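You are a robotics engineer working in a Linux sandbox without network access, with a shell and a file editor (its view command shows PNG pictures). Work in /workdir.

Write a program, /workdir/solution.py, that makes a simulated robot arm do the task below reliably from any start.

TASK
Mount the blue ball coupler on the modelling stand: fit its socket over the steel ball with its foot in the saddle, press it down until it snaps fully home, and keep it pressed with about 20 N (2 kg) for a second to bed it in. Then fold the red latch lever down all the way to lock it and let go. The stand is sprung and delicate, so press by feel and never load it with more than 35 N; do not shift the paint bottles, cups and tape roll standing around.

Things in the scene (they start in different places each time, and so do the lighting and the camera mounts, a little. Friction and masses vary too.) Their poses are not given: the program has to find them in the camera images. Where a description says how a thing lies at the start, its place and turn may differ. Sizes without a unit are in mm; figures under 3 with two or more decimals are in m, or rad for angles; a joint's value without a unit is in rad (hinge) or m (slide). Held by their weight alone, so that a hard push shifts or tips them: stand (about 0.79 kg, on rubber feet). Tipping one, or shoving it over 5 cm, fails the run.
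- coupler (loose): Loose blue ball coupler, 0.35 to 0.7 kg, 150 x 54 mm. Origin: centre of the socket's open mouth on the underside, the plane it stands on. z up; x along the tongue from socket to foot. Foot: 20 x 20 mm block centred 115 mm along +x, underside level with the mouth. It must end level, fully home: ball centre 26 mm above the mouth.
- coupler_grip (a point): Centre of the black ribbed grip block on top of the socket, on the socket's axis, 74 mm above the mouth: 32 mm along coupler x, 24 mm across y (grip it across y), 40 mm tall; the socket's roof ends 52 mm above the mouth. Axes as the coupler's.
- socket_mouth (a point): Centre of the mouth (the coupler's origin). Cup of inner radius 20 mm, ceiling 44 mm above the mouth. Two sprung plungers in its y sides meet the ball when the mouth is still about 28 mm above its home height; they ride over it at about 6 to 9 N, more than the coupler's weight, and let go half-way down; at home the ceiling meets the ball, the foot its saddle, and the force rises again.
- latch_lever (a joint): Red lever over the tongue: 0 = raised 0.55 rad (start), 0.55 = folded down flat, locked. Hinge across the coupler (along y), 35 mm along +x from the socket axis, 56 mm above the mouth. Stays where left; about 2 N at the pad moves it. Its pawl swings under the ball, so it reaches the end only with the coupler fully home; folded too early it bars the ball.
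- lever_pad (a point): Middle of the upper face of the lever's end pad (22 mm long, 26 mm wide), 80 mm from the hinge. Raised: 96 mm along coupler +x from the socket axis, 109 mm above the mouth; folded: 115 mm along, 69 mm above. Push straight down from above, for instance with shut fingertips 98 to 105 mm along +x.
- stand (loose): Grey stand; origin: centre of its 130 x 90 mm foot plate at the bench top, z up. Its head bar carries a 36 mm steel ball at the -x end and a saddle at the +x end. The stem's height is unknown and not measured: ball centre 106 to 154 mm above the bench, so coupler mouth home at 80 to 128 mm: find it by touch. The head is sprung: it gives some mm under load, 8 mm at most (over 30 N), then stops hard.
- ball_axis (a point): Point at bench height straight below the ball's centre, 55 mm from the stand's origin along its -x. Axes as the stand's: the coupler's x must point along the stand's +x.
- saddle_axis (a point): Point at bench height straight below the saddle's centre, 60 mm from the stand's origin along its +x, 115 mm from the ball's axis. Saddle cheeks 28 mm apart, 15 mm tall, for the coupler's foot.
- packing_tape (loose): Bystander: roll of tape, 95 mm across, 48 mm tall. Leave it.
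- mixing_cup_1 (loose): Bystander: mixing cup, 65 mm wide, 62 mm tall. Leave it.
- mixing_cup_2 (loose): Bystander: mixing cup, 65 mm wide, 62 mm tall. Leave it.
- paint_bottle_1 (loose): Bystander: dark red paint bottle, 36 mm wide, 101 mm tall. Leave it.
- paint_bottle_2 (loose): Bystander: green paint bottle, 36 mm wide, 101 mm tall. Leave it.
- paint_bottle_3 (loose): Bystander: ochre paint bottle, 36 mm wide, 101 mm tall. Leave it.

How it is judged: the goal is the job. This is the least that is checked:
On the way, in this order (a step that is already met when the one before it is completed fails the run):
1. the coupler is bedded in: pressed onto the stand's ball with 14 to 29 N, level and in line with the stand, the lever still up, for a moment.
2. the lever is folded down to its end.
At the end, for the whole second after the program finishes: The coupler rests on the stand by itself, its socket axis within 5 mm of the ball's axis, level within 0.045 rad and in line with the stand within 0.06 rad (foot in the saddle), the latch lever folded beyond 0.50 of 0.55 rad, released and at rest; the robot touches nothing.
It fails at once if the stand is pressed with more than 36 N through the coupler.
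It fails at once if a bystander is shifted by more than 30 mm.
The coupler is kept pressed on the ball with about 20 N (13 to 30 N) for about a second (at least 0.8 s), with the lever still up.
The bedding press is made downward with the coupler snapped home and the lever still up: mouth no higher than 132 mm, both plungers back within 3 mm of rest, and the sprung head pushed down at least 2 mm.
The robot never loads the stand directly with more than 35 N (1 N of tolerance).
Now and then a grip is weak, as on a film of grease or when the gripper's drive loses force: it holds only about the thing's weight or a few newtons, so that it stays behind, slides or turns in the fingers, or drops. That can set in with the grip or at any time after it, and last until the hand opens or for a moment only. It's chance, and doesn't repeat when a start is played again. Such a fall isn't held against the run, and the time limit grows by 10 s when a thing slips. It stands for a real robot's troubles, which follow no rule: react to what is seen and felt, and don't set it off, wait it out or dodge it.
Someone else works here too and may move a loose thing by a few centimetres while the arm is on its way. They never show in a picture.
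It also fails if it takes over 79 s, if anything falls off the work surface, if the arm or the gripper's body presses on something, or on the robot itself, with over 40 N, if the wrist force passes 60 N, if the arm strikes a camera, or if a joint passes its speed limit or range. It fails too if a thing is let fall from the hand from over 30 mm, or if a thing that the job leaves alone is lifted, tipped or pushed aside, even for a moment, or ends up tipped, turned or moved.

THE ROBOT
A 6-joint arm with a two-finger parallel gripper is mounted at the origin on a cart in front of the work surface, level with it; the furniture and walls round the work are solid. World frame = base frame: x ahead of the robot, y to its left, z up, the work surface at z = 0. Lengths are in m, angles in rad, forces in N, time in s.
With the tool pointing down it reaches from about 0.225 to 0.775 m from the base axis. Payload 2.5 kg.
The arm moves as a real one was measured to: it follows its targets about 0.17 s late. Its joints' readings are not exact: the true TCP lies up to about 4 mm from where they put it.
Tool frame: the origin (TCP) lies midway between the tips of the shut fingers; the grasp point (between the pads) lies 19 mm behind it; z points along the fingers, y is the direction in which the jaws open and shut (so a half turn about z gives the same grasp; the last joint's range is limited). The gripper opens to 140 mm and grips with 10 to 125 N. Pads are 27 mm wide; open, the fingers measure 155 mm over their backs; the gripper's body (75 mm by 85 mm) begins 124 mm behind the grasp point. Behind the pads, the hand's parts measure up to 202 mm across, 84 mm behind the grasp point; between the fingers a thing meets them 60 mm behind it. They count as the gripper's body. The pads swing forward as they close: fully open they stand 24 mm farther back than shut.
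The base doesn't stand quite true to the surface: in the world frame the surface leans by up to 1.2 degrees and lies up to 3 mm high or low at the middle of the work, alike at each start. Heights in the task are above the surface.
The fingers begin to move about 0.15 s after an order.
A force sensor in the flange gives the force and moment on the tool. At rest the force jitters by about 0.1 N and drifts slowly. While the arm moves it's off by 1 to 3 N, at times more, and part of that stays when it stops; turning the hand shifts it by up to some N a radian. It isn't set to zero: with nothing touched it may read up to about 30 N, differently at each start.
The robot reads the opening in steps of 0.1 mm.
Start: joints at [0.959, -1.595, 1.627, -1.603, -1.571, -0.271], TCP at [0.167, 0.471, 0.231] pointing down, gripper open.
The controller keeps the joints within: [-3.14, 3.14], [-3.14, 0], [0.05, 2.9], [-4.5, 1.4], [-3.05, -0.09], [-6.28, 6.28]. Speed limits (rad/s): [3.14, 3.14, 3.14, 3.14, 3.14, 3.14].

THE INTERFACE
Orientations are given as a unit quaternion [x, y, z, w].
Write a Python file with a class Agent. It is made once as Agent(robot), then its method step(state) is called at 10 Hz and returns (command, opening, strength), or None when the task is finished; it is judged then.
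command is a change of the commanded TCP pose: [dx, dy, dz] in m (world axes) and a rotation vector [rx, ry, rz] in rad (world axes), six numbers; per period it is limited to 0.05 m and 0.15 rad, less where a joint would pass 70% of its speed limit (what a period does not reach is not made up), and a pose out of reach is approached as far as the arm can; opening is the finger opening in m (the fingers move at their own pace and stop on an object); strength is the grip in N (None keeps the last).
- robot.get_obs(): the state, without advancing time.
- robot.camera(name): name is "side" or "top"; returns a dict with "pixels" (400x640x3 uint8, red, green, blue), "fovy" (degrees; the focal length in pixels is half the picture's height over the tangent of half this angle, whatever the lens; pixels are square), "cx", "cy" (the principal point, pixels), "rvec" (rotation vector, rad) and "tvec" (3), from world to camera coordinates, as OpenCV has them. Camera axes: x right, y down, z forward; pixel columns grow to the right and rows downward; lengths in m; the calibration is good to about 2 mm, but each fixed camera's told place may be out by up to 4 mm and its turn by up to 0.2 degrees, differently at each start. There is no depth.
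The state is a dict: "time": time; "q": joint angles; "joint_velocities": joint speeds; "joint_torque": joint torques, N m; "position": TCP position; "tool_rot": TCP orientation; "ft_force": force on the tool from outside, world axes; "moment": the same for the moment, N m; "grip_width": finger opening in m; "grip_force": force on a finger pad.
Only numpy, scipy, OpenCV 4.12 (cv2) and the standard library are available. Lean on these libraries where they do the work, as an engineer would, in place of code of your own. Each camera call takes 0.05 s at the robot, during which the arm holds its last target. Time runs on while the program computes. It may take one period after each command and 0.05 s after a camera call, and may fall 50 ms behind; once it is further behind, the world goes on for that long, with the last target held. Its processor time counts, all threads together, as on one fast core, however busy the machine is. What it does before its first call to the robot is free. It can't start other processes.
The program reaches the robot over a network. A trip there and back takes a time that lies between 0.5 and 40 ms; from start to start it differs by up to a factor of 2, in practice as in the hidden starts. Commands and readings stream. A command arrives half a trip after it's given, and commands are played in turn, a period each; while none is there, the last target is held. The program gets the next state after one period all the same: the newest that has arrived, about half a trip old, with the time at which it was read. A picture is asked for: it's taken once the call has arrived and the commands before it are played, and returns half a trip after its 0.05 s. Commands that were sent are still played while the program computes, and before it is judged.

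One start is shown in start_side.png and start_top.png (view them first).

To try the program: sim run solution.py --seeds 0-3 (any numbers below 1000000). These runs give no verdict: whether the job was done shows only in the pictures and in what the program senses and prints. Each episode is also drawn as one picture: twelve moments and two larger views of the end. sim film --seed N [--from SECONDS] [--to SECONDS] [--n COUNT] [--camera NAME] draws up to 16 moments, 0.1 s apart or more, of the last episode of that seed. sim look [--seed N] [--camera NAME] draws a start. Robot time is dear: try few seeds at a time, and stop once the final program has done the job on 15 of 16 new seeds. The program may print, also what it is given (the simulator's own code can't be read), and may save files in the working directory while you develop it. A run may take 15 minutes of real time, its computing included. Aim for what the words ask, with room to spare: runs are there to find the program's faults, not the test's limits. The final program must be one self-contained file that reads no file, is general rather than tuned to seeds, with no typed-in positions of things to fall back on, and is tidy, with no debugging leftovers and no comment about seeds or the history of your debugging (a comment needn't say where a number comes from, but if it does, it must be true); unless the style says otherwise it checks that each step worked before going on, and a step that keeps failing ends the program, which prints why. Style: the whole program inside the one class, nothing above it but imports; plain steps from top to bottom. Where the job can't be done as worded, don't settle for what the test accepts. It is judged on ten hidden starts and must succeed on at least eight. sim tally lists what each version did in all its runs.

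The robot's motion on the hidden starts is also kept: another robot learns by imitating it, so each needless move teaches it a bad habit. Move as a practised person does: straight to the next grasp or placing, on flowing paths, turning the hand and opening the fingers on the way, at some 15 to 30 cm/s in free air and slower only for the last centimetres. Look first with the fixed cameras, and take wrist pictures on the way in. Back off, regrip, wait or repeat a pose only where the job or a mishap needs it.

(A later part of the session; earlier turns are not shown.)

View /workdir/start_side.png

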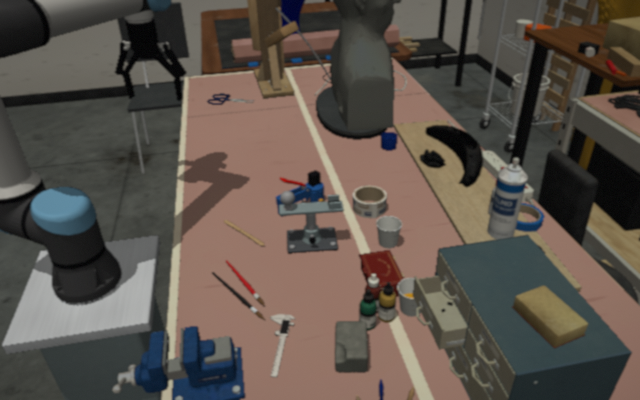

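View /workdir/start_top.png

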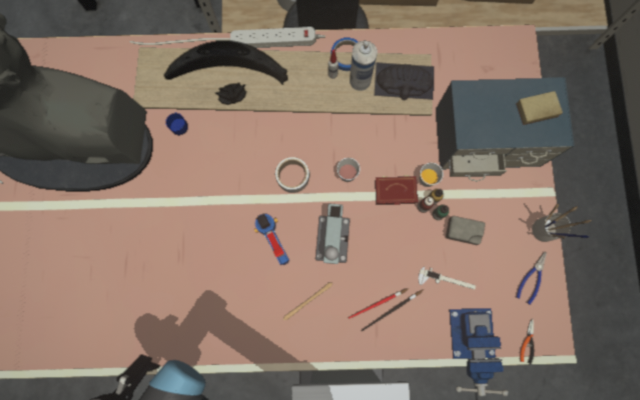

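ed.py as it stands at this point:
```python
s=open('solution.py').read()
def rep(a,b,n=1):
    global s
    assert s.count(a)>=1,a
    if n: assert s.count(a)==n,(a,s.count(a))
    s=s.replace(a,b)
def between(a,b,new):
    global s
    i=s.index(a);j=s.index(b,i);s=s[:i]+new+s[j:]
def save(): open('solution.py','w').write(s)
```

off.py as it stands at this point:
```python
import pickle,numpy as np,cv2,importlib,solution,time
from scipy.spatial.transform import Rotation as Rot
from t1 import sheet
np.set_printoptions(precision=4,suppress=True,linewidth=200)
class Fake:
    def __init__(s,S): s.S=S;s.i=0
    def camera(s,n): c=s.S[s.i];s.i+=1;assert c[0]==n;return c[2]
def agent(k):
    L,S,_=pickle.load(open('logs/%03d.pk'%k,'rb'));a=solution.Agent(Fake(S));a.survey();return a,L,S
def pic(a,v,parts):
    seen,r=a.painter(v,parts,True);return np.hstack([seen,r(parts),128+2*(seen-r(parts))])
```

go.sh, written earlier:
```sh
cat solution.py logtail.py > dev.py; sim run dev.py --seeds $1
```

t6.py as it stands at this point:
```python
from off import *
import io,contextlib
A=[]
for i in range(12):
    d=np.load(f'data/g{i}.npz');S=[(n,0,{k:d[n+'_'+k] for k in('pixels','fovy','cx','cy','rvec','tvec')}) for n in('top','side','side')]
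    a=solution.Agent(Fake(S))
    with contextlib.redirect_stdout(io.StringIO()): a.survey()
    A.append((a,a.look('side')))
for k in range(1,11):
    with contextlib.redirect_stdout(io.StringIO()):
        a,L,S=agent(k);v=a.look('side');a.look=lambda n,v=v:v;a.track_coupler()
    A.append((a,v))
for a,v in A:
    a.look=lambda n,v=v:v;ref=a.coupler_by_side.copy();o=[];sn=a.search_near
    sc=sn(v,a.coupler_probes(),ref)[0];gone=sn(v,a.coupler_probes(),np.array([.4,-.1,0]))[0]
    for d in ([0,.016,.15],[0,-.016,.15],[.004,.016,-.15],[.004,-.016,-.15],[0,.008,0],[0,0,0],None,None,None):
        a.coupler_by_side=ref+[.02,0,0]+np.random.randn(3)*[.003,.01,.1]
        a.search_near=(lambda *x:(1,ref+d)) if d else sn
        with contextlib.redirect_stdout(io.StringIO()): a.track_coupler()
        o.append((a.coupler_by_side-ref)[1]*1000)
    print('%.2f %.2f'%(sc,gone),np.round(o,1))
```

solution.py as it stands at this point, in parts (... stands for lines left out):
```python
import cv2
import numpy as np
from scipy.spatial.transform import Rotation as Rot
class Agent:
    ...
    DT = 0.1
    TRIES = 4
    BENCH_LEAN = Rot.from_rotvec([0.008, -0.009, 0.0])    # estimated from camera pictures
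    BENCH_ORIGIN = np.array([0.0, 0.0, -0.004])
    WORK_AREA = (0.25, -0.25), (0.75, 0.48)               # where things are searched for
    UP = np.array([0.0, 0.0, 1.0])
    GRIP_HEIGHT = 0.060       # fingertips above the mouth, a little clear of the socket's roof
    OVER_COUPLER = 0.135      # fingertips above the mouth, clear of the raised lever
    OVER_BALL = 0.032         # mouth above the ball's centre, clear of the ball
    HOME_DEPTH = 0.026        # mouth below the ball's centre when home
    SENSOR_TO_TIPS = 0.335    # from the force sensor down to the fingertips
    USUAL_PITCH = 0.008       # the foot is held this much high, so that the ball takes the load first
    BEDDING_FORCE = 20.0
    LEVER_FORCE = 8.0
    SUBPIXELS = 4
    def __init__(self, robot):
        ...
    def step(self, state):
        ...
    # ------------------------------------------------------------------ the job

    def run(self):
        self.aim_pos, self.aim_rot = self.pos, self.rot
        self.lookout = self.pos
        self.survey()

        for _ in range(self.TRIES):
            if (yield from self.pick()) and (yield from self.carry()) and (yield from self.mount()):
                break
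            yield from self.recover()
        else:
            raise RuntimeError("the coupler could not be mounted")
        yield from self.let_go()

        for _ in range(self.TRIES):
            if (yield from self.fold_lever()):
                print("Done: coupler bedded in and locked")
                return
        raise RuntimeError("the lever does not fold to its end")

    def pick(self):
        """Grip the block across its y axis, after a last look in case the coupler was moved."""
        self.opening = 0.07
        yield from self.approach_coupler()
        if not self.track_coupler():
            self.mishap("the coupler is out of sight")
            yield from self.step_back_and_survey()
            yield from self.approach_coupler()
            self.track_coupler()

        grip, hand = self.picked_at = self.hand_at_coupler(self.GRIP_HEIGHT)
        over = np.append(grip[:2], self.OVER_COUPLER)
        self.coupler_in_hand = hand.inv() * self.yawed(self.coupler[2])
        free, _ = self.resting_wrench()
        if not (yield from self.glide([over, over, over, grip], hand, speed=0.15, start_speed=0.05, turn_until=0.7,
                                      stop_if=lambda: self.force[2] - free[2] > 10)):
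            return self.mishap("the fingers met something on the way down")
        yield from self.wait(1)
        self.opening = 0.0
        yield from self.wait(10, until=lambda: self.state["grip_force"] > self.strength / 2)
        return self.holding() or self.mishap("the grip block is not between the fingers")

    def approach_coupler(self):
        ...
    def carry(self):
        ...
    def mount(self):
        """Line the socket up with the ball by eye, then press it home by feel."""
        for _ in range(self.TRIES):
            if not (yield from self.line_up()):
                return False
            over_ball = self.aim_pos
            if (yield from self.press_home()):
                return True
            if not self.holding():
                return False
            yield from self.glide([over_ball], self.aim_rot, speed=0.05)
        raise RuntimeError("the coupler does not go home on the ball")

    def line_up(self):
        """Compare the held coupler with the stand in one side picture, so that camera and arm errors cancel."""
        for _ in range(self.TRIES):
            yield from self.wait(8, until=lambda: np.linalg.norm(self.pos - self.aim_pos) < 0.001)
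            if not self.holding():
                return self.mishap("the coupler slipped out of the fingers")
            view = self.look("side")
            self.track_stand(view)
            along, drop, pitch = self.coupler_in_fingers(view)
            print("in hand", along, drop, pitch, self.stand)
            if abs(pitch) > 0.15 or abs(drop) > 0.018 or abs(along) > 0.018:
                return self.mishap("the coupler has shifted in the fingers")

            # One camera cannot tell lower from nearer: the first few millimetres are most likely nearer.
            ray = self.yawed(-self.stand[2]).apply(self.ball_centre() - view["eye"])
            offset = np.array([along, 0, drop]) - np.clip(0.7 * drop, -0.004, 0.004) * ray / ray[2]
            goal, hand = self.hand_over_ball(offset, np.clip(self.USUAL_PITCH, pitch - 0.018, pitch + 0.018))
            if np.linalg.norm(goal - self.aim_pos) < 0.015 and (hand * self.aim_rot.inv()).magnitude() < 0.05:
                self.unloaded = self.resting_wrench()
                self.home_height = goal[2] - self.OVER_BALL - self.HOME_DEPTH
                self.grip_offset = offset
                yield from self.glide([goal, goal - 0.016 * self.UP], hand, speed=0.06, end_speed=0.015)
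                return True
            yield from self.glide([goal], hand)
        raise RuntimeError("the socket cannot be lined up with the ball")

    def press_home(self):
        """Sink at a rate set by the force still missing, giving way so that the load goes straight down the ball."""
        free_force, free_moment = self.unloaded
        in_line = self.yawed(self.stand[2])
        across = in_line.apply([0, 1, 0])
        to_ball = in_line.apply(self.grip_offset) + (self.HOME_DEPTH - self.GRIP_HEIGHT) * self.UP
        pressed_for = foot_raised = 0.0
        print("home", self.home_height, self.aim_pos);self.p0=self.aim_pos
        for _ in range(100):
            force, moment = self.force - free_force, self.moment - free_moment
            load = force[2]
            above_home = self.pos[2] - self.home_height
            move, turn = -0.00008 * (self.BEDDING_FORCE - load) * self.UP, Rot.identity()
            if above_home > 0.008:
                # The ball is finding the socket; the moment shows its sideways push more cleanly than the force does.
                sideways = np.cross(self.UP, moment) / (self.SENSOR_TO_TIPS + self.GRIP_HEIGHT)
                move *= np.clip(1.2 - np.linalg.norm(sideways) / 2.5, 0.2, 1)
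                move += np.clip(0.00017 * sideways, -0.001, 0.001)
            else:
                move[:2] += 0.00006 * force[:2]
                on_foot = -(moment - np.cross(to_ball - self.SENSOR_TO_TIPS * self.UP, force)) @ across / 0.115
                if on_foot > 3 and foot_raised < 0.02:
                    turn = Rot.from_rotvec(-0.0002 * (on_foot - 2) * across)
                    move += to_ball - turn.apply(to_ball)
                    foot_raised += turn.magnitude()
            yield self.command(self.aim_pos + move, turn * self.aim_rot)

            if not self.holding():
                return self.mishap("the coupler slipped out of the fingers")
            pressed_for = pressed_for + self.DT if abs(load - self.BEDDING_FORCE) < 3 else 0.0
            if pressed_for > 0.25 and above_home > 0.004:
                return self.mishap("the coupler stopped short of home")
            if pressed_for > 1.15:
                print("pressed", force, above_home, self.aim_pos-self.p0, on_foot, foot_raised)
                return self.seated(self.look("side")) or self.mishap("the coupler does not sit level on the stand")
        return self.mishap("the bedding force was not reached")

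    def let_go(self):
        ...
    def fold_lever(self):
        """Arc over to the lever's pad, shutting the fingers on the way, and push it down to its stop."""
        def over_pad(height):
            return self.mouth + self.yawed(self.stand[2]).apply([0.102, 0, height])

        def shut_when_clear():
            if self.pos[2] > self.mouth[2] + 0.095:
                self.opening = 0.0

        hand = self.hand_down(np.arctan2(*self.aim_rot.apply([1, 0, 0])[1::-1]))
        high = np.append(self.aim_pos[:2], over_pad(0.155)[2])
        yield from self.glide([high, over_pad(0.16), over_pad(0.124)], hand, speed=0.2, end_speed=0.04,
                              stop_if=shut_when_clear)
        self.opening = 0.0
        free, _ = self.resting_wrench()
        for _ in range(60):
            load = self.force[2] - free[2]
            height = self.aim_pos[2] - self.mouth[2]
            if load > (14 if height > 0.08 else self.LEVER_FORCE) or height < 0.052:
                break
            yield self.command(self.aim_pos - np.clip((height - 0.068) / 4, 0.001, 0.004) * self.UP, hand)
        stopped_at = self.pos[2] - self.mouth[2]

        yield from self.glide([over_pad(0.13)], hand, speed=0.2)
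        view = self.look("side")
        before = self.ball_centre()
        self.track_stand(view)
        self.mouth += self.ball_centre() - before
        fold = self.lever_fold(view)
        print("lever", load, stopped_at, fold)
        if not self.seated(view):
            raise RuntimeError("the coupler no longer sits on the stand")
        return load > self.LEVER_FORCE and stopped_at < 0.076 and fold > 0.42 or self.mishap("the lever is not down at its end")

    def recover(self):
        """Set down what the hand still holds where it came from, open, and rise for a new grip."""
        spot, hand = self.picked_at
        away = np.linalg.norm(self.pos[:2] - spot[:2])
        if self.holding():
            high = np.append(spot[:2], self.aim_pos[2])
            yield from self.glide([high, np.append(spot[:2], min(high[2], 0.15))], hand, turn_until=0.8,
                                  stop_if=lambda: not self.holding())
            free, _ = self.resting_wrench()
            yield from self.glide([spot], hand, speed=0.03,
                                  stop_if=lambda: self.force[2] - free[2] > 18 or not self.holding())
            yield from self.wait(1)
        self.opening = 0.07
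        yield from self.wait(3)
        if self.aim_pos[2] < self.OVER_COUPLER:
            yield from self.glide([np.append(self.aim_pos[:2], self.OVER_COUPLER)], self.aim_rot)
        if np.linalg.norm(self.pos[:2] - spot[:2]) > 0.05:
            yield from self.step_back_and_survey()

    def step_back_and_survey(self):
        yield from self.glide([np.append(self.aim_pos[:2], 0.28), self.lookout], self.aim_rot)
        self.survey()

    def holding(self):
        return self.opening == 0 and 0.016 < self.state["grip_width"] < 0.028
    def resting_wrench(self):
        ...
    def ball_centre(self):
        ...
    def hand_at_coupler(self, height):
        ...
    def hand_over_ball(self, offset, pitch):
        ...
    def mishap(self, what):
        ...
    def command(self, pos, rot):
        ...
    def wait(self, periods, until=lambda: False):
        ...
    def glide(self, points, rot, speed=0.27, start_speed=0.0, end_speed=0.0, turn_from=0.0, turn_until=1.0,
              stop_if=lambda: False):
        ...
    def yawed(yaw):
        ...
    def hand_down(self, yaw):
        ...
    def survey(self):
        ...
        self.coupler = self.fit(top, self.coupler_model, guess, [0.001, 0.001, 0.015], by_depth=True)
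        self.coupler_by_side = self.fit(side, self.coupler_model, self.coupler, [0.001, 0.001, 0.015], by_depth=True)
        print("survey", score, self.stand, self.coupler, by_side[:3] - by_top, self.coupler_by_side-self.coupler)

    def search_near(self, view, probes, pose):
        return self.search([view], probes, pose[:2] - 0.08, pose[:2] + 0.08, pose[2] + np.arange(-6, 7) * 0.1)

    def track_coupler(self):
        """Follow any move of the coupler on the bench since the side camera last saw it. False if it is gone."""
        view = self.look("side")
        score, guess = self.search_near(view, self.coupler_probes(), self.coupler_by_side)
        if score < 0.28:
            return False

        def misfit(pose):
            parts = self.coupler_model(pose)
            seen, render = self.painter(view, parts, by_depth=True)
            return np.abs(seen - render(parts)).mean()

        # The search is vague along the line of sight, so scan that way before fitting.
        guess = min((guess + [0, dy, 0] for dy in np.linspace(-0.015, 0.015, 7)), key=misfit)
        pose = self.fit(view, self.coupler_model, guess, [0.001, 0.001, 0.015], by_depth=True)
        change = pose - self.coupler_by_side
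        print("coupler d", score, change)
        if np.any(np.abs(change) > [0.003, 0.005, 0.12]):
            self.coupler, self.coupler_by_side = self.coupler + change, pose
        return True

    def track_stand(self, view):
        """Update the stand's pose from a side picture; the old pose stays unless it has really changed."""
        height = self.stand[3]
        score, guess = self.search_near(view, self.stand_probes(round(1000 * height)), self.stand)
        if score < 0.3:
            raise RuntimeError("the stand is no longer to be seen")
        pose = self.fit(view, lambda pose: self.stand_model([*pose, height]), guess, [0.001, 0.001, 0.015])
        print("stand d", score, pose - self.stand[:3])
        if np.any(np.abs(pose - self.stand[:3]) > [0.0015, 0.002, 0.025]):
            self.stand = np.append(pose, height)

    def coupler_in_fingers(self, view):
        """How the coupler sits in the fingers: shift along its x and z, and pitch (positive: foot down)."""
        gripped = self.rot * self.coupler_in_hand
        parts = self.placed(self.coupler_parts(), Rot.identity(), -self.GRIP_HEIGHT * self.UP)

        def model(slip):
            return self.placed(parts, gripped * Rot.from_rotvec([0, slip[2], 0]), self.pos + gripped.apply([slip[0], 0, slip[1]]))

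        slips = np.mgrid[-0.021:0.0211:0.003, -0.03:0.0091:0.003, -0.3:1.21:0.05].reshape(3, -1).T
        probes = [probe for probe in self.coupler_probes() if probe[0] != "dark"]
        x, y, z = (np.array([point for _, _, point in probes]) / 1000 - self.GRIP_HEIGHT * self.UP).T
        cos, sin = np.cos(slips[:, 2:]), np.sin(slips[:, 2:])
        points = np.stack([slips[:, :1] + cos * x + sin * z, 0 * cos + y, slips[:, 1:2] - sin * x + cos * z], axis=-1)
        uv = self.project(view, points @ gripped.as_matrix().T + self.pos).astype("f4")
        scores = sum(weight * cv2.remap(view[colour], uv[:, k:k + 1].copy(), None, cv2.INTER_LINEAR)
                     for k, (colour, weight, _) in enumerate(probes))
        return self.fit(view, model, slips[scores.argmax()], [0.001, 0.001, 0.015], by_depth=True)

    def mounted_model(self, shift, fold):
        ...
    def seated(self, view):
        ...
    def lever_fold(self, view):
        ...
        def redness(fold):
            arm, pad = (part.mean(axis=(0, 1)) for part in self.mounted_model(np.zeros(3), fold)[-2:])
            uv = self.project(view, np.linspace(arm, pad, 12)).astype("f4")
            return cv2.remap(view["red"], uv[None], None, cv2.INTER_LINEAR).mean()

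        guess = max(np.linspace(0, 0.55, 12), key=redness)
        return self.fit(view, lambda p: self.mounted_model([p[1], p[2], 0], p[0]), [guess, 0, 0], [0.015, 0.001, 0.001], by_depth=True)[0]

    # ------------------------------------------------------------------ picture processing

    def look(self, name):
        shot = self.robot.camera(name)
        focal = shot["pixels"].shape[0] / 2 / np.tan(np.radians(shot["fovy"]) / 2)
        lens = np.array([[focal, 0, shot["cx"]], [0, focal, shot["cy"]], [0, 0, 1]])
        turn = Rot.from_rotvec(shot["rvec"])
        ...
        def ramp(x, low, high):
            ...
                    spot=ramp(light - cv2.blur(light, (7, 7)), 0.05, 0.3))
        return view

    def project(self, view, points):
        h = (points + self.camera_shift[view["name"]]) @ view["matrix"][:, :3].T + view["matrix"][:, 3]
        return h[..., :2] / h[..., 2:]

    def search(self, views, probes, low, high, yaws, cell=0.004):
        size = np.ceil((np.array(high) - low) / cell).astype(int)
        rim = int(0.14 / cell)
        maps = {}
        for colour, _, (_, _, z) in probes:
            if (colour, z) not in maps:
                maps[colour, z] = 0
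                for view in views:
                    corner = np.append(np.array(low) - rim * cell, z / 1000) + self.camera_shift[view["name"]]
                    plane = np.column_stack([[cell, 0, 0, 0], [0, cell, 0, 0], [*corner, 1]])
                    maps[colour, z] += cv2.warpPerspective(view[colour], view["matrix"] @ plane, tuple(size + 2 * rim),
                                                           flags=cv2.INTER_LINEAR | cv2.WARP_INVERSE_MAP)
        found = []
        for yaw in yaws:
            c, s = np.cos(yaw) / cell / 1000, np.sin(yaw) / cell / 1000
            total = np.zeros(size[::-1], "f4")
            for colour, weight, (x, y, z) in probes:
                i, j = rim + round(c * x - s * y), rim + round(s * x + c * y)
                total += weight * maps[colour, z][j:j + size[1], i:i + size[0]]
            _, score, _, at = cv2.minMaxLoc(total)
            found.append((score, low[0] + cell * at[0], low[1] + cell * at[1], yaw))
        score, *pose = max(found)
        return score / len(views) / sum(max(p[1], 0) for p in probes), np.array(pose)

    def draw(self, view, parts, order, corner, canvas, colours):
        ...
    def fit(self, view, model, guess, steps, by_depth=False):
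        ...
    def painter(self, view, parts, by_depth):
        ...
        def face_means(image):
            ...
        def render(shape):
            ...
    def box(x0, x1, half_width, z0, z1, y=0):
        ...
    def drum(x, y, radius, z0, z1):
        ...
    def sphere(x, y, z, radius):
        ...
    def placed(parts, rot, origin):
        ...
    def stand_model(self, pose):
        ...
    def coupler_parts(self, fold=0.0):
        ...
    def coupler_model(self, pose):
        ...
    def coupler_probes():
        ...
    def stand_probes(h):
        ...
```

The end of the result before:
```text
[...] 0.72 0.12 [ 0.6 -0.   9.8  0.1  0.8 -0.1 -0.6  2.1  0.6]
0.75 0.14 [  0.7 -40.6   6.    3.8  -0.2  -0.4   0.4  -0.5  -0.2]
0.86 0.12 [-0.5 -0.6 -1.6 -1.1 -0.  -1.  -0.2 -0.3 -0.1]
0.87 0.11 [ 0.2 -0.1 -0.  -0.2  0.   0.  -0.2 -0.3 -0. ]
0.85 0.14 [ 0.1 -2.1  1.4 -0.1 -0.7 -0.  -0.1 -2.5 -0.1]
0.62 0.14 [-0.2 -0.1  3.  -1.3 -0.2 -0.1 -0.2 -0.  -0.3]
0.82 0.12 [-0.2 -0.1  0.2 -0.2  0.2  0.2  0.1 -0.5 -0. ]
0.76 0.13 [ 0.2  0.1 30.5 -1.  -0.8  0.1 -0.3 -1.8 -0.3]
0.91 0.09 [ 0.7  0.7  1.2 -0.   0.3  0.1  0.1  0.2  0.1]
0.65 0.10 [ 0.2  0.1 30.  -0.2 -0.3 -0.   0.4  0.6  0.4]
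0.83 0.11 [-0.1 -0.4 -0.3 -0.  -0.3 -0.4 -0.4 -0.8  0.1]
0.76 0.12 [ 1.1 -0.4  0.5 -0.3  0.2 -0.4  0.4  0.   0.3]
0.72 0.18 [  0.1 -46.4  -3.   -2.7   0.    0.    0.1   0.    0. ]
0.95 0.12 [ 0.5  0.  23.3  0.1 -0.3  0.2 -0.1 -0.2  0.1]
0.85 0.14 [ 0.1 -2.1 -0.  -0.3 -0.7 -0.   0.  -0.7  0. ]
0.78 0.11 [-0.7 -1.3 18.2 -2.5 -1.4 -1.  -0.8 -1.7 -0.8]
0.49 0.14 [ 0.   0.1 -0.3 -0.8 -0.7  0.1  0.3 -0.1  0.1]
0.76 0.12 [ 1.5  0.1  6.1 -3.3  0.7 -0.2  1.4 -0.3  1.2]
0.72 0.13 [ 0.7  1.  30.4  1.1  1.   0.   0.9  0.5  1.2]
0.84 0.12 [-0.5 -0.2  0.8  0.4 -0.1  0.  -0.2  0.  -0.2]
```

```bash
cd /workdir; cat > e4.py <<'E'
from ed import *
between('\n        def misfit(pose):','        pose = self.fit(view, self.coupler_model, guess','''        if abs(guess[2] - self.coupler_by_side[2]) < 0.25:    # within the search's vagueness
            guess[2] = self.coupler_by_side[2]
''')
save()
E
python3 e4.py; sed -i 's/np.random.randn(3)\*\[.003,.01,.1\]/np.random.randn(3)*[.003,.01,.02]/' t6.py; python3 t6.py; sh go.sh 10-17 | grep -v "stand score\|drawn\|printed\| home \|stand d"
```

```text
0.96 0.12 [ 0.2 -0.1  1.5  0.1 -0.3 -0.  -0.1  0.  -0.1]
0.78 0.12 [-0.3 -0.   0.  -0.3  0.  -0.3  0.5  0.1 -0.2]
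0.72 0.12 [ 0.1 -1.5  0.2 -3.  -0.3 -0.1  0.1 -0.7  0.4]
0.75 0.14 [ 0.5 -0.3  0.4 -0.4 -0.1 -0.3  0.5 -0.1 -0.2]
0.86 0.12 [-1.2 -0.6 -1.  -0.8 -0.3 -0.2 -0.1 -0.7 -0.1]
0.87 0.11 [-0.1 -0.  -0.3 -0.1 -0.2 -0.1  0.3  0.1 -0.2]
0.85 0.14 [ 0.1 -0.7  0.9 -0.3  0.1 -0.2 -0.1  0.6 -0. ]
0.62 0.14 [ 0.1 -0.1  1.5 -1.3 -0.1  0.  -0.2 -0.  -0. ]
0.82 0.12 [-0.1 -0.1  0.1  0.1  0.1  0.  -0.1 -0.4  0.2]
0.76 0.13 [-0.2 -6.   0.4 -6.  -0.2 -0.2 -0.2 -0.3 -0.1]
0.91 0.09 [ 0.9  0.1  0.   0.1  0.2 -0.   0.3  0.2  0.2]
0.65 0.10 [ 0.8  0.   0.4 -0.   0.6  0.1  0.6  0.4  0.1]
0.83 0.11 [-0.5 -0.7 -0.5 -0.4 -0.2 -0.2 -0.1 -0.2 -0. ]
0.76 0.12 [ -0.1 -14.2  -0.5 -13.8   0.1  -0.5   2.5  -0.3  -0.3]
0.72 0.18 [-0.   0.1 -0.  -0.  -0.1 -0.1 -0.1  0.  -0.1]
0.95 0.12 [ 1.1 -0.1  0.   0.5  1.9 -0.2  0.5 -0.2  0.4]
0.85 0.14 [ 0.  -0.7  0.  -0.9 -0.1  0.   0.1  0.1  0.3]
0.78 0.11 [-0.8 -1.7 -0.9 -1.8 -1.  -1.  -0.9 -1.4 -1.8]
0.49 0.14 [-0.1  0.3  0.2 -0.2  0.2  0.1 -0.5 -0.7 -0.2]
0.76 0.12 [ -0.3 -13.6   0.4 -14.5   0.1   0.4   0.8   1.    0.9]
0.72 0.13 [0.3 0.9 0.3 0.9 0.8 0.1 0.4 0.8 0.6]
0.84 0.12 [ 0.4 -0.9  0.7 -0.1 -0.3 -0.2 -0.2  0.2 -0.4]
seed 10: ran (17.36 s, 0.2 s of it while the program computed)
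  peaks (forces smoothed over 0.04 s; joint_speed as a share of its limit): {'wrist_N': 15.68, 'joint_speed': 0.2}
    survey 0.8325388724343818 [ 0.5041 -0.0882 -0.2806  0.1257] [0.4672 0.3048 0.6536] [-0.0012  0.0036 -0.0008] [-0.0008  0.0007  0.0167]
    coupler d 0.8956162971362733 [-0.0006 -0.0011 -0.0012]
    in hand -0.0022270783738281364 0.0005003304241637098 0.010472761545156379 [ 0.5041 -0.0882 -0.2806  0.1257]
    pressed [ 0.2777  0.0718 19.9891] -0.004936373746660949 [-0.0029  0.0017 -0.0481] -0.37019933749874095 0.0
    seated -0.0019392842832561237 -0.004331101292761131 -0.0023213305352397136 -0.0034480507002499464
    lever 10.411975759296592 0.06472191972722197 0.564817984851282
    seated -0.0009359459331593011 -0.0003503039987961867 0.004874236775480273 0.564817984851282
    Done: coupler bedded in and locked
    log /workdir/logs/011.pk
seed 11: ran (18.32 s, 0.43 s of it while the program computed)
  peaks (forces smoothed over 0.04 s; joint_speed as a share of its limit): {'wrist_N': 15.1, 'joint_speed': 0.44}
    survey 0.7135577954744038 [ 0.5208 -0.0732 -0.3814  0.1525] [0.5208 0.2977 4.9861] [0.0067 0.0028 0.0041] [-0.0004  0.0025 -0.0151]
    coupler d 0.6533240602727521 [ 0.      0.0002 -0.0013]
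    in hand -0.005785499982607718 -0.00027502138142457624 0.0205333768118525 [ 0.5208 -0.0732 -0.3814  0.1525]
    pressed [-0.0978 -0.3654 20.2931] -0.00697616790012387 [-0.0014  0.0031 -0.0502] -0.24019280883901473 0.001904893533654149
    seated -0.0010900251807711098 -0.004987174834902917 0.012240015306185584 -0.004873015568295802
    lever 10.03218339176032 0.06361518942191022 0.5331987156961615
    seated -0.0007487696255509314 -0.0030637714516471453 0.00011631609106088029 0.5331987156961615
    Done: coupler bedded in and locked
    log /workdir/logs/012.pk
seed 12: ran (16.84 s, 0.14 s of it while the program computed)
  peaks (forces smoothed over 0.04 s; joint_speed as a share of its limit): {'wrist_N': 13.67, 'joint_speed': 0.24}
    survey 0.7507484168337103 [ 0.5954  0.0141 -0.2536  0.1479] [0.4069 0.2701 0.8039] [-0.0048 -0.0017  0.01  ] [ 0.0002 -0.0044  0.0306]
    coupler d 0.7155530829178659 [ 0.0003 -0.0018  0.0098]
    in hand -0.0006536804813133988 -0.002961675158653104 0.007359807419342891 [ 0.5954  0.0141 -0.2536  0.1479]
    pressed [-0.4302  0.1901 19.8116] -0.0042791262233482785 [-0.0038 -0.0004 -0.0475] 1.2019900925340687 0.0
    seated -0.0028372511551453374 -0.0051548463966126674 -0.0005620739314675877 -0.01062849515781094
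    lever 8.617731200232125 0.0665518794909486 0.5401182357769253
    seated -0.0020089352239731667 -0.0025526580045415136 -0.0005010020083225583 0.5401182357769253
    Done: coupler bedded in and locked
    log /workdir/logs/014.pk
seed 13: ran (19.12 s, 0.26 s of it while the program computed)
  peaks (forces smoothed over 0.04 s; joint_speed as a share of its limit): {'wrist_N': 16.09, 'joint_speed': 0.52}; upsets: ['coupler was moved 32 mm at 1.7 s']
    survey 0.8091949329041598 [ 0.555   0.0375 -0.1921  0.1494] [0.5816 0.389  3.5282] [-0.0037  0.0012  0.0032] [0.0005 0.0018 0.0115]
    coupler d 0.7956381011427495 [-0.0162 -0.0292 -0.0303]
    in hand 0.0032108374037292755 -0.0007396806570080906 0.01649565195923382 [ 0.555   0.0375 -0.1921  0.1494]
    pressed [-0.0849  0.1495 20.09  ] -0.006570998120246668 [-0.0024  0.0034 -0.05  ] 2.3837412448018807 0.00608223341196025
    seated -0.0011185181440385964 -0.00618931664302032 -0.01230106279369773 -0.022822939465395917
    lever 10.019116313692255 0.06569539071113525 0.5456778134626674
    seated -0.0008444143706842482 -0.0016911168963200957 0.0019329752630040465 0.5456778134626674
    Done: coupler bedded in and locked
    log /workdir/logs/013.pk
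seed 14: ran (17.67 s, 0.18 s of it while the program computed)
  peaks (forces smoothed over 0.04 s; joint_speed as a share of its limit): {'wrist_N': 14.15, 'joint_speed': 0.25}
    survey 0.8326381214878016 [ 0.5393 -0.0224  0.2909  0.1274] [0.5156 0.2412 0.2142] [ 0.0002 -0.0087  0.0067] [-0.0008 -0.0018  0.0013]
    coupler d 0.8851698490611294 [-0.0001 -0.0016  0.0155]
    in hand -0.002404254282454492 -0.0022366153145271365 0.0068435535331462065 [ 0.5393 -0.0224  0.2909  0.1274]
    pressed [ 0.2326  0.3122 19.8591] -0.00511765630259986 [-0.0007  0.0001 -0.0483] 0.6016905430596785 0.002757632940862135
    seated 0.0005585598116123092 -0.004164155634504971 0.004120678019914637 -0.0046800997176425765
    lever 10.622688777768618 0.06563652155070068 0.5461990384077632
    seated 0.0009896576600030454 -0.002443134753736487 -0.010996978889241848 0.5461990384077632
    Done: coupler bedded in and locked
    log /workdir/logs/015.pk
seed 15: ran (17.27 s, 0.12 s of it while the program computed)
  peaks (forces smoothed over 0.04 s; joint_speed as a share of its limit): {'wrist_N': 15.51, 'joint_speed': 0.4}
    survey 0.7021786204555578 [ 0.5528 -0.0376 -0.3647  0.1267] [0.588  0.3061 5.3195] [-0.0011 -0.0035 -0.002 ] [ 0.0022 -0.0012 -0.0326]
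    coupler d 0.7120453683953536 [ 0.0004  0.0012 -0.0054]
    in hand -0.0011113578402700643 -0.0010612096006743974 0.022716216744640097 [ 0.5528 -0.0376 -0.3647  0.1267]
    pressed [-0.1231 -0.6699 20.1566] -0.0052406459687479034 [-0.0022  0.0018 -0.0486] 1.5538097821343955 0.0025592492951454528
    seated -0.001367070443075392 -0.005325371135426563 -0.003810465648001638 0.004144454567220257
    lever 9.072829096271626 0.06662854599210974 0.5580259576419386
    seated -0.00013542467137842555 -0.0017997697816003252 -0.009508186620584929 0.5580259576419386
    Done: coupler bedded in and locked
    log /workdir/logs/016.pk
seed 16: ran (17.0 s, 0.14 s of it while the program computed)
  peaks (forces smoothed over 0.04 s; joint_speed as a share of its limit): {'wrist_N': 16.42, 'joint_speed': 0.32}; upsets: ['coupler was moved 20 mm at 1.5 s']
    survey 0.8490308125813802 [ 0.6134  0.0762 -0.1212  0.1075] [0.4654 0.2254 6.1072] [ 0.0016 -0.0011  0.0079] [ 0.0015 -0.0018  0.0042]
    coupler d 0.8569428962573671 [ 0.0193 -0.0041  0.0041]
    in hand -2.0440593620534517e-05 -0.007963502943354874 0.04555174304739792 [ 0.6134  0.0762 -0.1212  0.1075]
    pressed [ 0.0023  0.1654 20.5475] -0.0062780916643430384 [-0.0043  0.0013 -0.0499] 3.6372511316869 0.014871328158082267
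    seated -0.001943036317030379 -0.0061884634114806195 -0.008250231057326531 -0.01213487332136086
    lever 10.673636988414028 0.06593907903075162 0.5423803310787897
    seated -0.0016504718234611495 -0.0019768489975723878 -0.0036184037400943947 0.5423803310787897
    Done: coupler bedded in and locked
    log /workdir/logs/017.pk
seed 17: ran (18.84 s, 0.14 s of it while the program computed)
  peaks (forces smoothed over 0.04 s; joint_speed as a share of its limit): {'wrist_N': 14.0, 'joint_speed': 0.5}
    survey 0.7995092157731977 [ 0.5756 -0.007  -0.1056  0.1415] [0.5884 0.1868 2.7237] [-0.0006 -0.0087  0.0074] [ 0.0018 -0.0003  0.0266]
    coupler d 0.8803936473110265 [0.0005 0.0008 0.0128]
    in hand -0.0038763915297070164 -0.005456585628648758 0.04069017910129893 [ 0.5756 -0.007  -0.1056  0.1415]
    pressed [ 0.4251  0.1912 19.8846] -0.006466778764465941 [-0.0037 -0.0002 -0.0498] 3.569783478923772 0.011201559107037231
    seated -0.0010150202719954367 -0.006616839801211973 -0.011299396943675181 -0.011730770677827095
    lever 8.076262493486286 0.0654538133461828 0.5440703063658957
    seated -0.0011225251403400986 -0.0035096101661309556 -0.008154494293821509 0.5440703063658957
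    Done: coupler bedded in and locked
    log /workdir/logs/018.pk
8 run
```

```bash
cd /workdir; cat > e5.py <<'E'
from ed import *
rep('''        for _ in range(self.TRIES):
            if (yield from self.pick()) and (yield from self.carry()) and (yield from self.mount()):
                break
            yield from self.recover()''','''        for attempt in range(self.TRIES):
            if (yield from self.pick(any_turn=attempt > 0)) and (yield from self.carry()) and (yield from self.mount()):
                break
            yield from self.recover()''')
rep('def pick(self):','def pick(self, any_turn):')
rep('if not self.track_coupler():','if not self.track_coupler(any_turn):')
rep('            self.track_coupler()\n','            self.track_coupler(any_turn=False)\n')
rep('def track_coupler(self):','def track_coupler(self, any_turn):')
rep('self.coupler_probes(), self.coupler_by_side)','self.coupler_probes(), self.coupler_by_side, np.pi if any_turn else 0.6)')
rep('round(1000 * height)), self.stand)','round(1000 * height)), self.stand, 0.6)')
rep('''pose):
        return self.search([view], probes, pose[:2] - 0.08, pose[:2] + 0.08, pose[2] + np.arange(-6, 7) * 0.1)''','''pose, turn):
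        return self.search([view], probes, pose[:2] - 0.08, pose[:2] + 0.08, pose[2] + np.arange(-turn, turn + 0.05, 0.1))''')
rep('grip, hand = self.picked_at = ','grip, hand = ')
rep('''            return self.mishap("the fingers met''','''            yield from self.glide([over], self.aim_rot, start_speed=0.25)
            return self.mishap("the fingers met''')
rep('''            along, drop, pitch = self.coupler_in_fingers(view)
''','''            along, drop, pitch = self.coupler_offset(view, self.pos, self.rot * self.coupler_in_hand)
''')
rep('''                return self.mishap("the coupler has shifted in the fingers")
''','''                self.mishap("the coupler has shifted in the fingers")
                yield from self.put_back(np.array([along, 0, drop]), pitch)
                return False
''')
rep('abs(drop) > 0.018 or abs(along)','abs(drop) > 0.020 or abs(along)')
between('''            if not self.holding():
                return self.mishap("the coupler slipped out of the fingers")
            pressed_for''','            if pressed_for > 1.15','''            if above_home < -0.035:
                return self.mishap("the socket did not meet the ball")
            pressed_for = pressed_for + self.DT if abs(load - self.BEDDING_FORCE) < 3 else 0.0
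''')
rep('''"the coupler does not sit level on the stand"''','''"the coupler is not home on the stand"''')
rep('''            if not self.holding():
                return False
            yield from self.glide([over_ball], self.aim_rot, speed=0.05)
''','''            yield from self.glide([over_ball], self.aim_rot, speed=0.05)
''')
between('    def recover(self):','    def step_back_and','''    def put_back(self, offset, pitch):
        """Return a coupler that hangs askew to where it stood: foot down first, then the socket lowered round it."""
        x, y, yaw = self.coupler
        toe = np.array([0.125, 0, 0])

        def hand_at(tilt):
            gripped = self.yawed(yaw) * Rot.from_rotvec([0, tilt - pitch, 0])
            grip_point = toe + Rot.from_rotvec([0, tilt, 0]).apply(self.GRIP_HEIGHT * self.UP - toe)
            pos = [x, y, 0.005] + self.yawed(yaw).apply(grip_point) - gripped.apply(offset)
            return pos, gripped * self.coupler_in_hand.inv()

        def dropped():
            return not self.holding()

        (first, first_hand), (middle, _), (last, last_hand) = (hand_at(max(pitch, 0) * share) for share in (1, 0.5, 0))
        here, there = (np.append(pos[:2], self.aim_pos[2] + 0.05) for pos in (self.aim_pos, first))
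        if ((yield from self.glide([here, there, there, there, first + 0.02 * self.UP], first_hand, turn_from=0.1,
                                   turn_until=0.7, end_speed=0.04, stop_if=dropped))
                and (yield from self.glide([first], first_hand, speed=0.04, start_speed=0.04))
                and (yield from self.glide([2 * middle - (first + last) / 2, last], last_hand, speed=0.08))):
            yield from self.wait(2)
            free, _ = self.resting_wrench()
            yield from self.glide([last - 0.012 * self.UP], last_hand, speed=0.007,
                                  stop_if=lambda: self.force[2] - free[2] > 3)

    def recover(self):
        """Open and rise for a new grip; if the coupler was lost on the way, look for it afresh."""
        self.opening = 0.07
        yield from self.wait(5, until=lambda: self.state["grip_width"] > 0.05)
        if np.linalg.norm(self.pos[:2] - self.coupler[:2]) > 0.06:
            yield from self.step_back_and_survey()
        elif self.aim_pos[2] < self.OVER_COUPLER:
            yield from self.glide([np.append(self.aim_pos[:2], self.OVER_COUPLER)], self.aim_rot)

''')
between('    def coupler_in_fingers(','    # ------------------------------------------------------------------ picture','''    def coupler_offset(self, view, grip_point, rot, fold=0.0):
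        """How far the coupler is off an expected pose: shift along its x and z, and pitch (positive: foot down)."""
        parts = self.placed(self.coupler_parts(fold), Rot.identity(), -self.GRIP_HEIGHT * self.UP)

        def model(slip):
            return self.placed(parts, rot * Rot.from_rotvec([0, slip[2], 0]), grip_point + rot.apply([slip[0], 0, slip[1]]))

        slips = np.mgrid[-0.03:0.025:0.003, -0.039:0.034:0.003, -0.3:1.1:0.05].reshape(3, -1).T
        cos, sin = np.cos(slips[:, 2]), np.sin(slips[:, 2])
        scores = 0
        for colour, weight, point in self.coupler_probes():
            if colour == "blue" or colour == "red" and fold < 0.1:
                x, y, z = np.array(point) / 1000 - self.GRIP_HEIGHT * self.UP
                points = np.column_stack([slips[:, 0] + cos * x + sin * z, 0 * cos + y, slips[:, 1] - sin * x + cos * z])
                scores += weight * self.sample(view, colour, points @ rot.as_matrix().T + grip_point)
        return self.fit(view, model, slips[scores.argmax()], [0.001, 0.001, 0.015], by_depth=True)

    def seated(self, view, fold=0.0):
        """Whether the coupler sits home and level; the sprung head may be some millimetres down."""
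        grip_point = self.ball_centre() + (self.GRIP_HEIGHT - self.HOME_DEPTH) * self.UP
        along, up, pitch = self.coupler_offset(view, grip_point, self.yawed(self.stand[2]), fold)
        print("seated", along, up, pitch, fold)
        return abs(along) < 0.008 and -0.013 < up < 0.003 and abs(pitch) < 0.05

    def lever_fold(self, view):
        """The mounted coupler's lever angle, starting from the one that puts most red under the lever."""
        in_line = self.yawed(self.stand[2])

        def model(pose):
            mouth = self.ball_centre() + in_line.apply([pose[1], 0, pose[2] - self.HOME_DEPTH])
            return self.placed(self.coupler_parts(pose[0]), in_line, mouth)

        def redness(pose):
            arm, pad = (part.mean(axis=(0, 1)) for part in model(pose)[-2:])
            return self.sample(view, "red", np.linspace(arm, pad, 12)).mean()

        guess = max(([fold, 0, 0] for fold in np.linspace(0, 0.55, 12)), key=redness)
        return self.fit(view, model, guess, [0.015, 0.001, 0.001], by_depth=True)[0]

''')
rep('if not self.seated(view):','if not self.seated(view, fold):')
rep('''    def search(self, views''','''    def sample(self, view, colour, points):
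        return cv2.remap(view[colour], self.project(view, points).astype("f4")[None], None, cv2.INTER_LINEAR)[0]

    def search(self, views''')
save()
E
python3 e5.py
cat > t7.py <<'E'
from off import *
import io,contextlib
for k in [1]+list(range(3,19)):
    with contextlib.redirect_stdout(io.StringIO()):
        a,L,S=agent(k);a.robot.i=len(S)-2;v=a.look('side');w=a.look('side')
        t=time.time();r=a.seated(v);t=time.time()-t;a.track_stand(w);f=a.lever_fold(w)
    print(k,r,'%.2f'%t,end=' ');a.seated(w,f)
    # false home: pretend the ball is 15 mm lower
    a.stand[3]-=.015
    with contextlib.redirect_stdout(io.StringIO()): assert not a.seated(v)
E
python3 t7.py
cat > inject.py <<'E'

Logged = Agent
class Agent(Logged):
    n = 0; done = False
    def survey(s):
        Logged.survey(s)
        if MODE == "stand" and not s.done: s.stand[:3] += [.02, -.025, .1]; s.done = True
    def step(s, st):
        out = Logged.step(s, st)
        if out is None or s.done: return out
        c, o, g = out; ph = s.log[-1]["ph"]
        if s.n and o > 0: s.done = True; return out
        if MODE == "stay" and ph.startswith("carry"):
            s.n += 1; o = .028 if s.pos[2] < .09 else 0
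        if MODE == "press" and "press_home" in ph and (s.n or s.force[2] - s.unloaded[0][2] > 4):
            s.n += 1; o = .0245
        if MODE == "turn" and ph.startswith("carry") and s.pos[2] > .15:
            s.n += 1; g = 10
            if s.n in (2, 3, 4): o = OPEN
            if s.n > 6: s.done = True
        if MODE == "drop" and ph.startswith("carry") and s.pos[2] > .13:
            s.n += 1; o = .028
            if s.n > 3: s.done = True
        return c, o, g
E
cat > inj.sh <<'E'
(cat solution.py logtail.py; echo "MODE='$1'; OPEN=${3:-0.0236}"; cat inject.py) > fault_$1.py; sim run fault_$1.py --seeds $2 | grep -v "stand score\|printed\| home 0"
E
sh inj.sh stay 10; sh inj.sh press 11; sh inj.sh turn 12; sh inj.sh stand 14
```

```text
1 True 0.05 seated -0.001977635661177705 -0.0031223656961251616 0.000530735908035334 0.49785670877872906
3 True 0.14 seated 0.0018152256217648572 -0.003566952633109626 -0.014492778716351499 0.5474950118452406
4 True 0.06 seated -0.0029368655421057907 -0.0017191912230726139 0.0054510127765457096 0.5584812769909632
5 True 0.06 seated 0.0006269161350879145 -0.002179687819576191 -0.005555987203466502 0.5408295052561225
6 True 0.07 seated -0.0023093528113405453 -0.0022581440548315574 -0.0012673341931761942 0.553120749503636
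7 True 0.06 seated 0.0002758644473597627 -0.0037917497082202187 -0.011112597616769677 0.5290304992098463
8 True 0.05 seated -0.002147418147240392 -0.002821586899768903 0.0004383366192007663 0.5266394316590887
9 True 0.10 seated -0.0027268494609613498 -0.0028844025141823815 -0.004598093465980448 0.5519648876807124
10 True 0.05 seated 0.00041939752798267056 -0.00215084295447811 -0.009567962514454253 0.548610600275422
11 True 0.08 seated -0.0008521025993529057 -0.0010453917853726342 0.00423738680325802 0.564817984851282
12 True 0.12 seated -0.0006935308716499404 -0.002939555449323766 0.0014438316671806276 0.5331987156961615
13 True 0.13 seated -0.0012188725224638597 -0.001894070597239107 -0.0013884936694617993 0.5456778134626674
14 True 0.15 seated -0.001962041800710824 -0.0022054784613798305 0.006469775280954743 0.5401182357769253
15 True 0.23 seated 2.295222124554526e-05 -0.0021532419654586962 -0.0064520654320329145 0.5461990384077632
16 True 0.15 seated -0.00020905608222650685 -0.0015804466907350112 -0.005155000123855858 0.5580259576419386
17 True 0.13 seated -0.0018889363686672397 -0.002452570989456884 -0.006498664151901994 0.5423803310787897
18 True 0.11 seated -0.0013983832691901075 -0.003221171815721392 -0.003687007286609887 0.5440703063658957
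seed 10: ran (19.59 s, 0.23 s of it while the program computed)
  peaks (forces smoothed over 0.04 s; joint_speed as a share of its limit): {'wrist_N': 13.95, 'joint_speed': 0.2}
    survey 0.8325388724343818 [ 0.5041 -0.0882 -0.2806  0.1257] [0.4672 0.3048 0.6536] [-0.0012  0.0036 -0.0008] [-0.0008  0.0007  0.0167]
    coupler d 0.8982776842619243 [-0.0006 -0.0011 -0.0015]
    3.7 s: the coupler slipped out of the fingers
    coupler d 0.8862055728310033 [ 0.0003 -0.0026  0.0093]
    stand d 0.6241088535474695 [-0.0001  0.0003  0.0161]
    in hand -0.002705231969391389 0.000608120976535808 0.014847053066260635 [ 0.5041 -0.0882 -0.2806  0.1257]
    pressed [ 0.2381  0.1745 20.3761] -0.002557983940807418 [-0.0019  0.0017 -0.0457] 2.4135839736397293 0.007327826767415924
    seated -0.0013395668836935731 -0.003954036154665564 0.005555796125115519 0.0
    stand d 0.44649721228558087 [-0.0012 -0.0003  0.0321]
    lever 9.790481400155677 0.06551392641471213 0.5767194995425419
    seated -0.00044877693171867337 -0.0028955644909824468 0.010647232775424731 0.5767194995425419
    Done: coupler bedded in and locked
    log /workdir/logs/019.pk
seed 10 drawn, picture: /workdir/pics/film_32_10.png
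1 run
seed 11: ran (20.0 s, 0.31 s of it while the program computed)
  peaks (forces smoothed over 0.04 s; joint_speed as a share of its limit): {'wrist_N': 15.34, 'joint_speed': 0.44}
    survey 0.7135577954744038 [ 0.5208 -0.0732 -0.3814  0.1525] [0.5208 0.2977 4.9861] [0.0067 0.0028 0.0041] [-0.0004  0.0025 -0.0151]
    coupler d 0.6624727081834224 [ 0.0003  0.0003 -0.0024]
    stand d 0.8119416444197946 [-0.     -0.0004  0.0078]
    in hand -0.005890213743415464 -0.00040114538741640256 0.0186182470830241 [ 0.5208 -0.0732 -0.3814  0.1525]
    pressed [ 0.2083 -0.0817 20.0263] -0.016070338620802926 [-0.0026  0.005  -0.0594] 1.7946128130815444 0.002826964157261647
    seated 0.0008700609413015962 -0.007506597752338242 -0.01659671455682744 0.0
    stand d 0.7008071567701257 [-0.0002 -0.0007  0.0101]
    lever 8.659369086520133 0.06360669221128645 0.5270968203290636
    seated 0.0021234503561376114 -0.0026348248190589305 0.007563385964489539 0.5270968203290636
    Done: coupler bedded in and locked
    log /workdir/logs/020.pk
seed 11 drawn, picture: /workdir/pics/film_33_11.png
1 run
seed 12: ran (28.09 s, 0.12 s of it while the program computed)
  peaks (forces smoothed over 0.04 s; joint_speed as a share of its limit): {'wrist_N': 14.03, 'joint_speed': 0.4}
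    survey 0.7507484168337103 [ 0.5954  0.0141 -0.2536  0.1479] [0.4069 0.2701 0.8039] [-0.0048 -0.0017  0.01  ] [ 0.0002 -0.0044  0.0306]
    coupler d 0.7106283756724575 [ 0.0002 -0.0022  0.0094]
    stand d 0.6566802315090013 [-0.0012 -0.0019  0.024 ]
    in hand -0.020825839276701695 -0.006896195415856005 0.8337272421589547 [ 0.5954  0.0141 -0.2536  0.1479]
    5.5 s: the coupler has shifted in the fingers
    coupler d 0.6847901595266241 [-0.0002 -0.0038  0.0039]
    stand d 0.7767207933508832 [-0.0001  0.0002  0.012 ]
    in hand -0.0025264730586196005 -0.003309516152473953 0.0067179529395145245 [ 0.5954  0.0141 -0.2536  0.1479]
    pressed [-0.0156 -0.0941 20.0835] -0.004298573481929802 [-0.0037 -0.0004 -0.0476] 0.36521845237475103 0.0
    seated -0.0032897922224666503 -0.006260308416939726 -0.014347074116799538 0.0
    stand d 0.6888253999793011 [-0.0002 -0.0011  0.0072]
    lever 8.579633973621007 0.06654912926257545 0.5494307023195517
    seated -0.0014448755833202547 -0.001896751426895831 0.007089804964142939 0.5494307023195517
    Done: coupler bedded in and locked
    log /workdir/logs/021.pk
seed 12 drawn, picture: /workdir/pics/film_34_12.png
1 run
seed 14: ran (18.26 s, 0.09 s of it while the program computed)
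  peaks (forces smoothed over 0.04 s; joint_speed as a share of its limit): {'wrist_N': 14.84, 'joint_speed': 0.25}
    survey 0.8326381214878016 [ 0.5393 -0.0224  0.2909  0.1274] [0.5156 0.2412 0.2142] [ 0.0002 -0.0087  0.0067] [-0.0008 -0.0018  0.0013]
    coupler d 0.8868311162580523 [-0.0002 -0.0014  0.0113]
    stand d 0.6925675765327786 [-0.0202  0.0244 -0.0919]
    in hand -0.0024020905200966263 -0.0022496759821210616 0.0082427926274354 [ 0.5391 -0.023   0.299   0.1274]
    stand d 0.7274575440779977 [-0.0003  0.0006 -0.002 ]
    in hand -0.0025131956725054716 -0.0016510701408799522 0.010686356990705808 [ 0.5391 -0.023   0.299   0.1274]
    pressed [-0.0659  0.2159 19.9855] -0.0052120381676578065 [-0.0005  0.001  -0.0485] 1.1667222255741743 0.0011271591986537332
    seated 0.0009053144713594562 -0.004645394628598317 -0.002060704137710366 0.0
    stand d 0.5684656060260275 [ 0.0012  0.0009 -0.0187]
    lever 10.287646320019963 0.06562908581550272 0.5465225204458453
    seated 0.00030379330346732517 -0.002071124535970596 -0.011050860532561723 0.5465225204458453
    Done: coupler bedded in and locked
    log /workdir/logs/022.pk
seed 14 drawn, picture: /workdir/pics/film_35_14.png
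1 run
```

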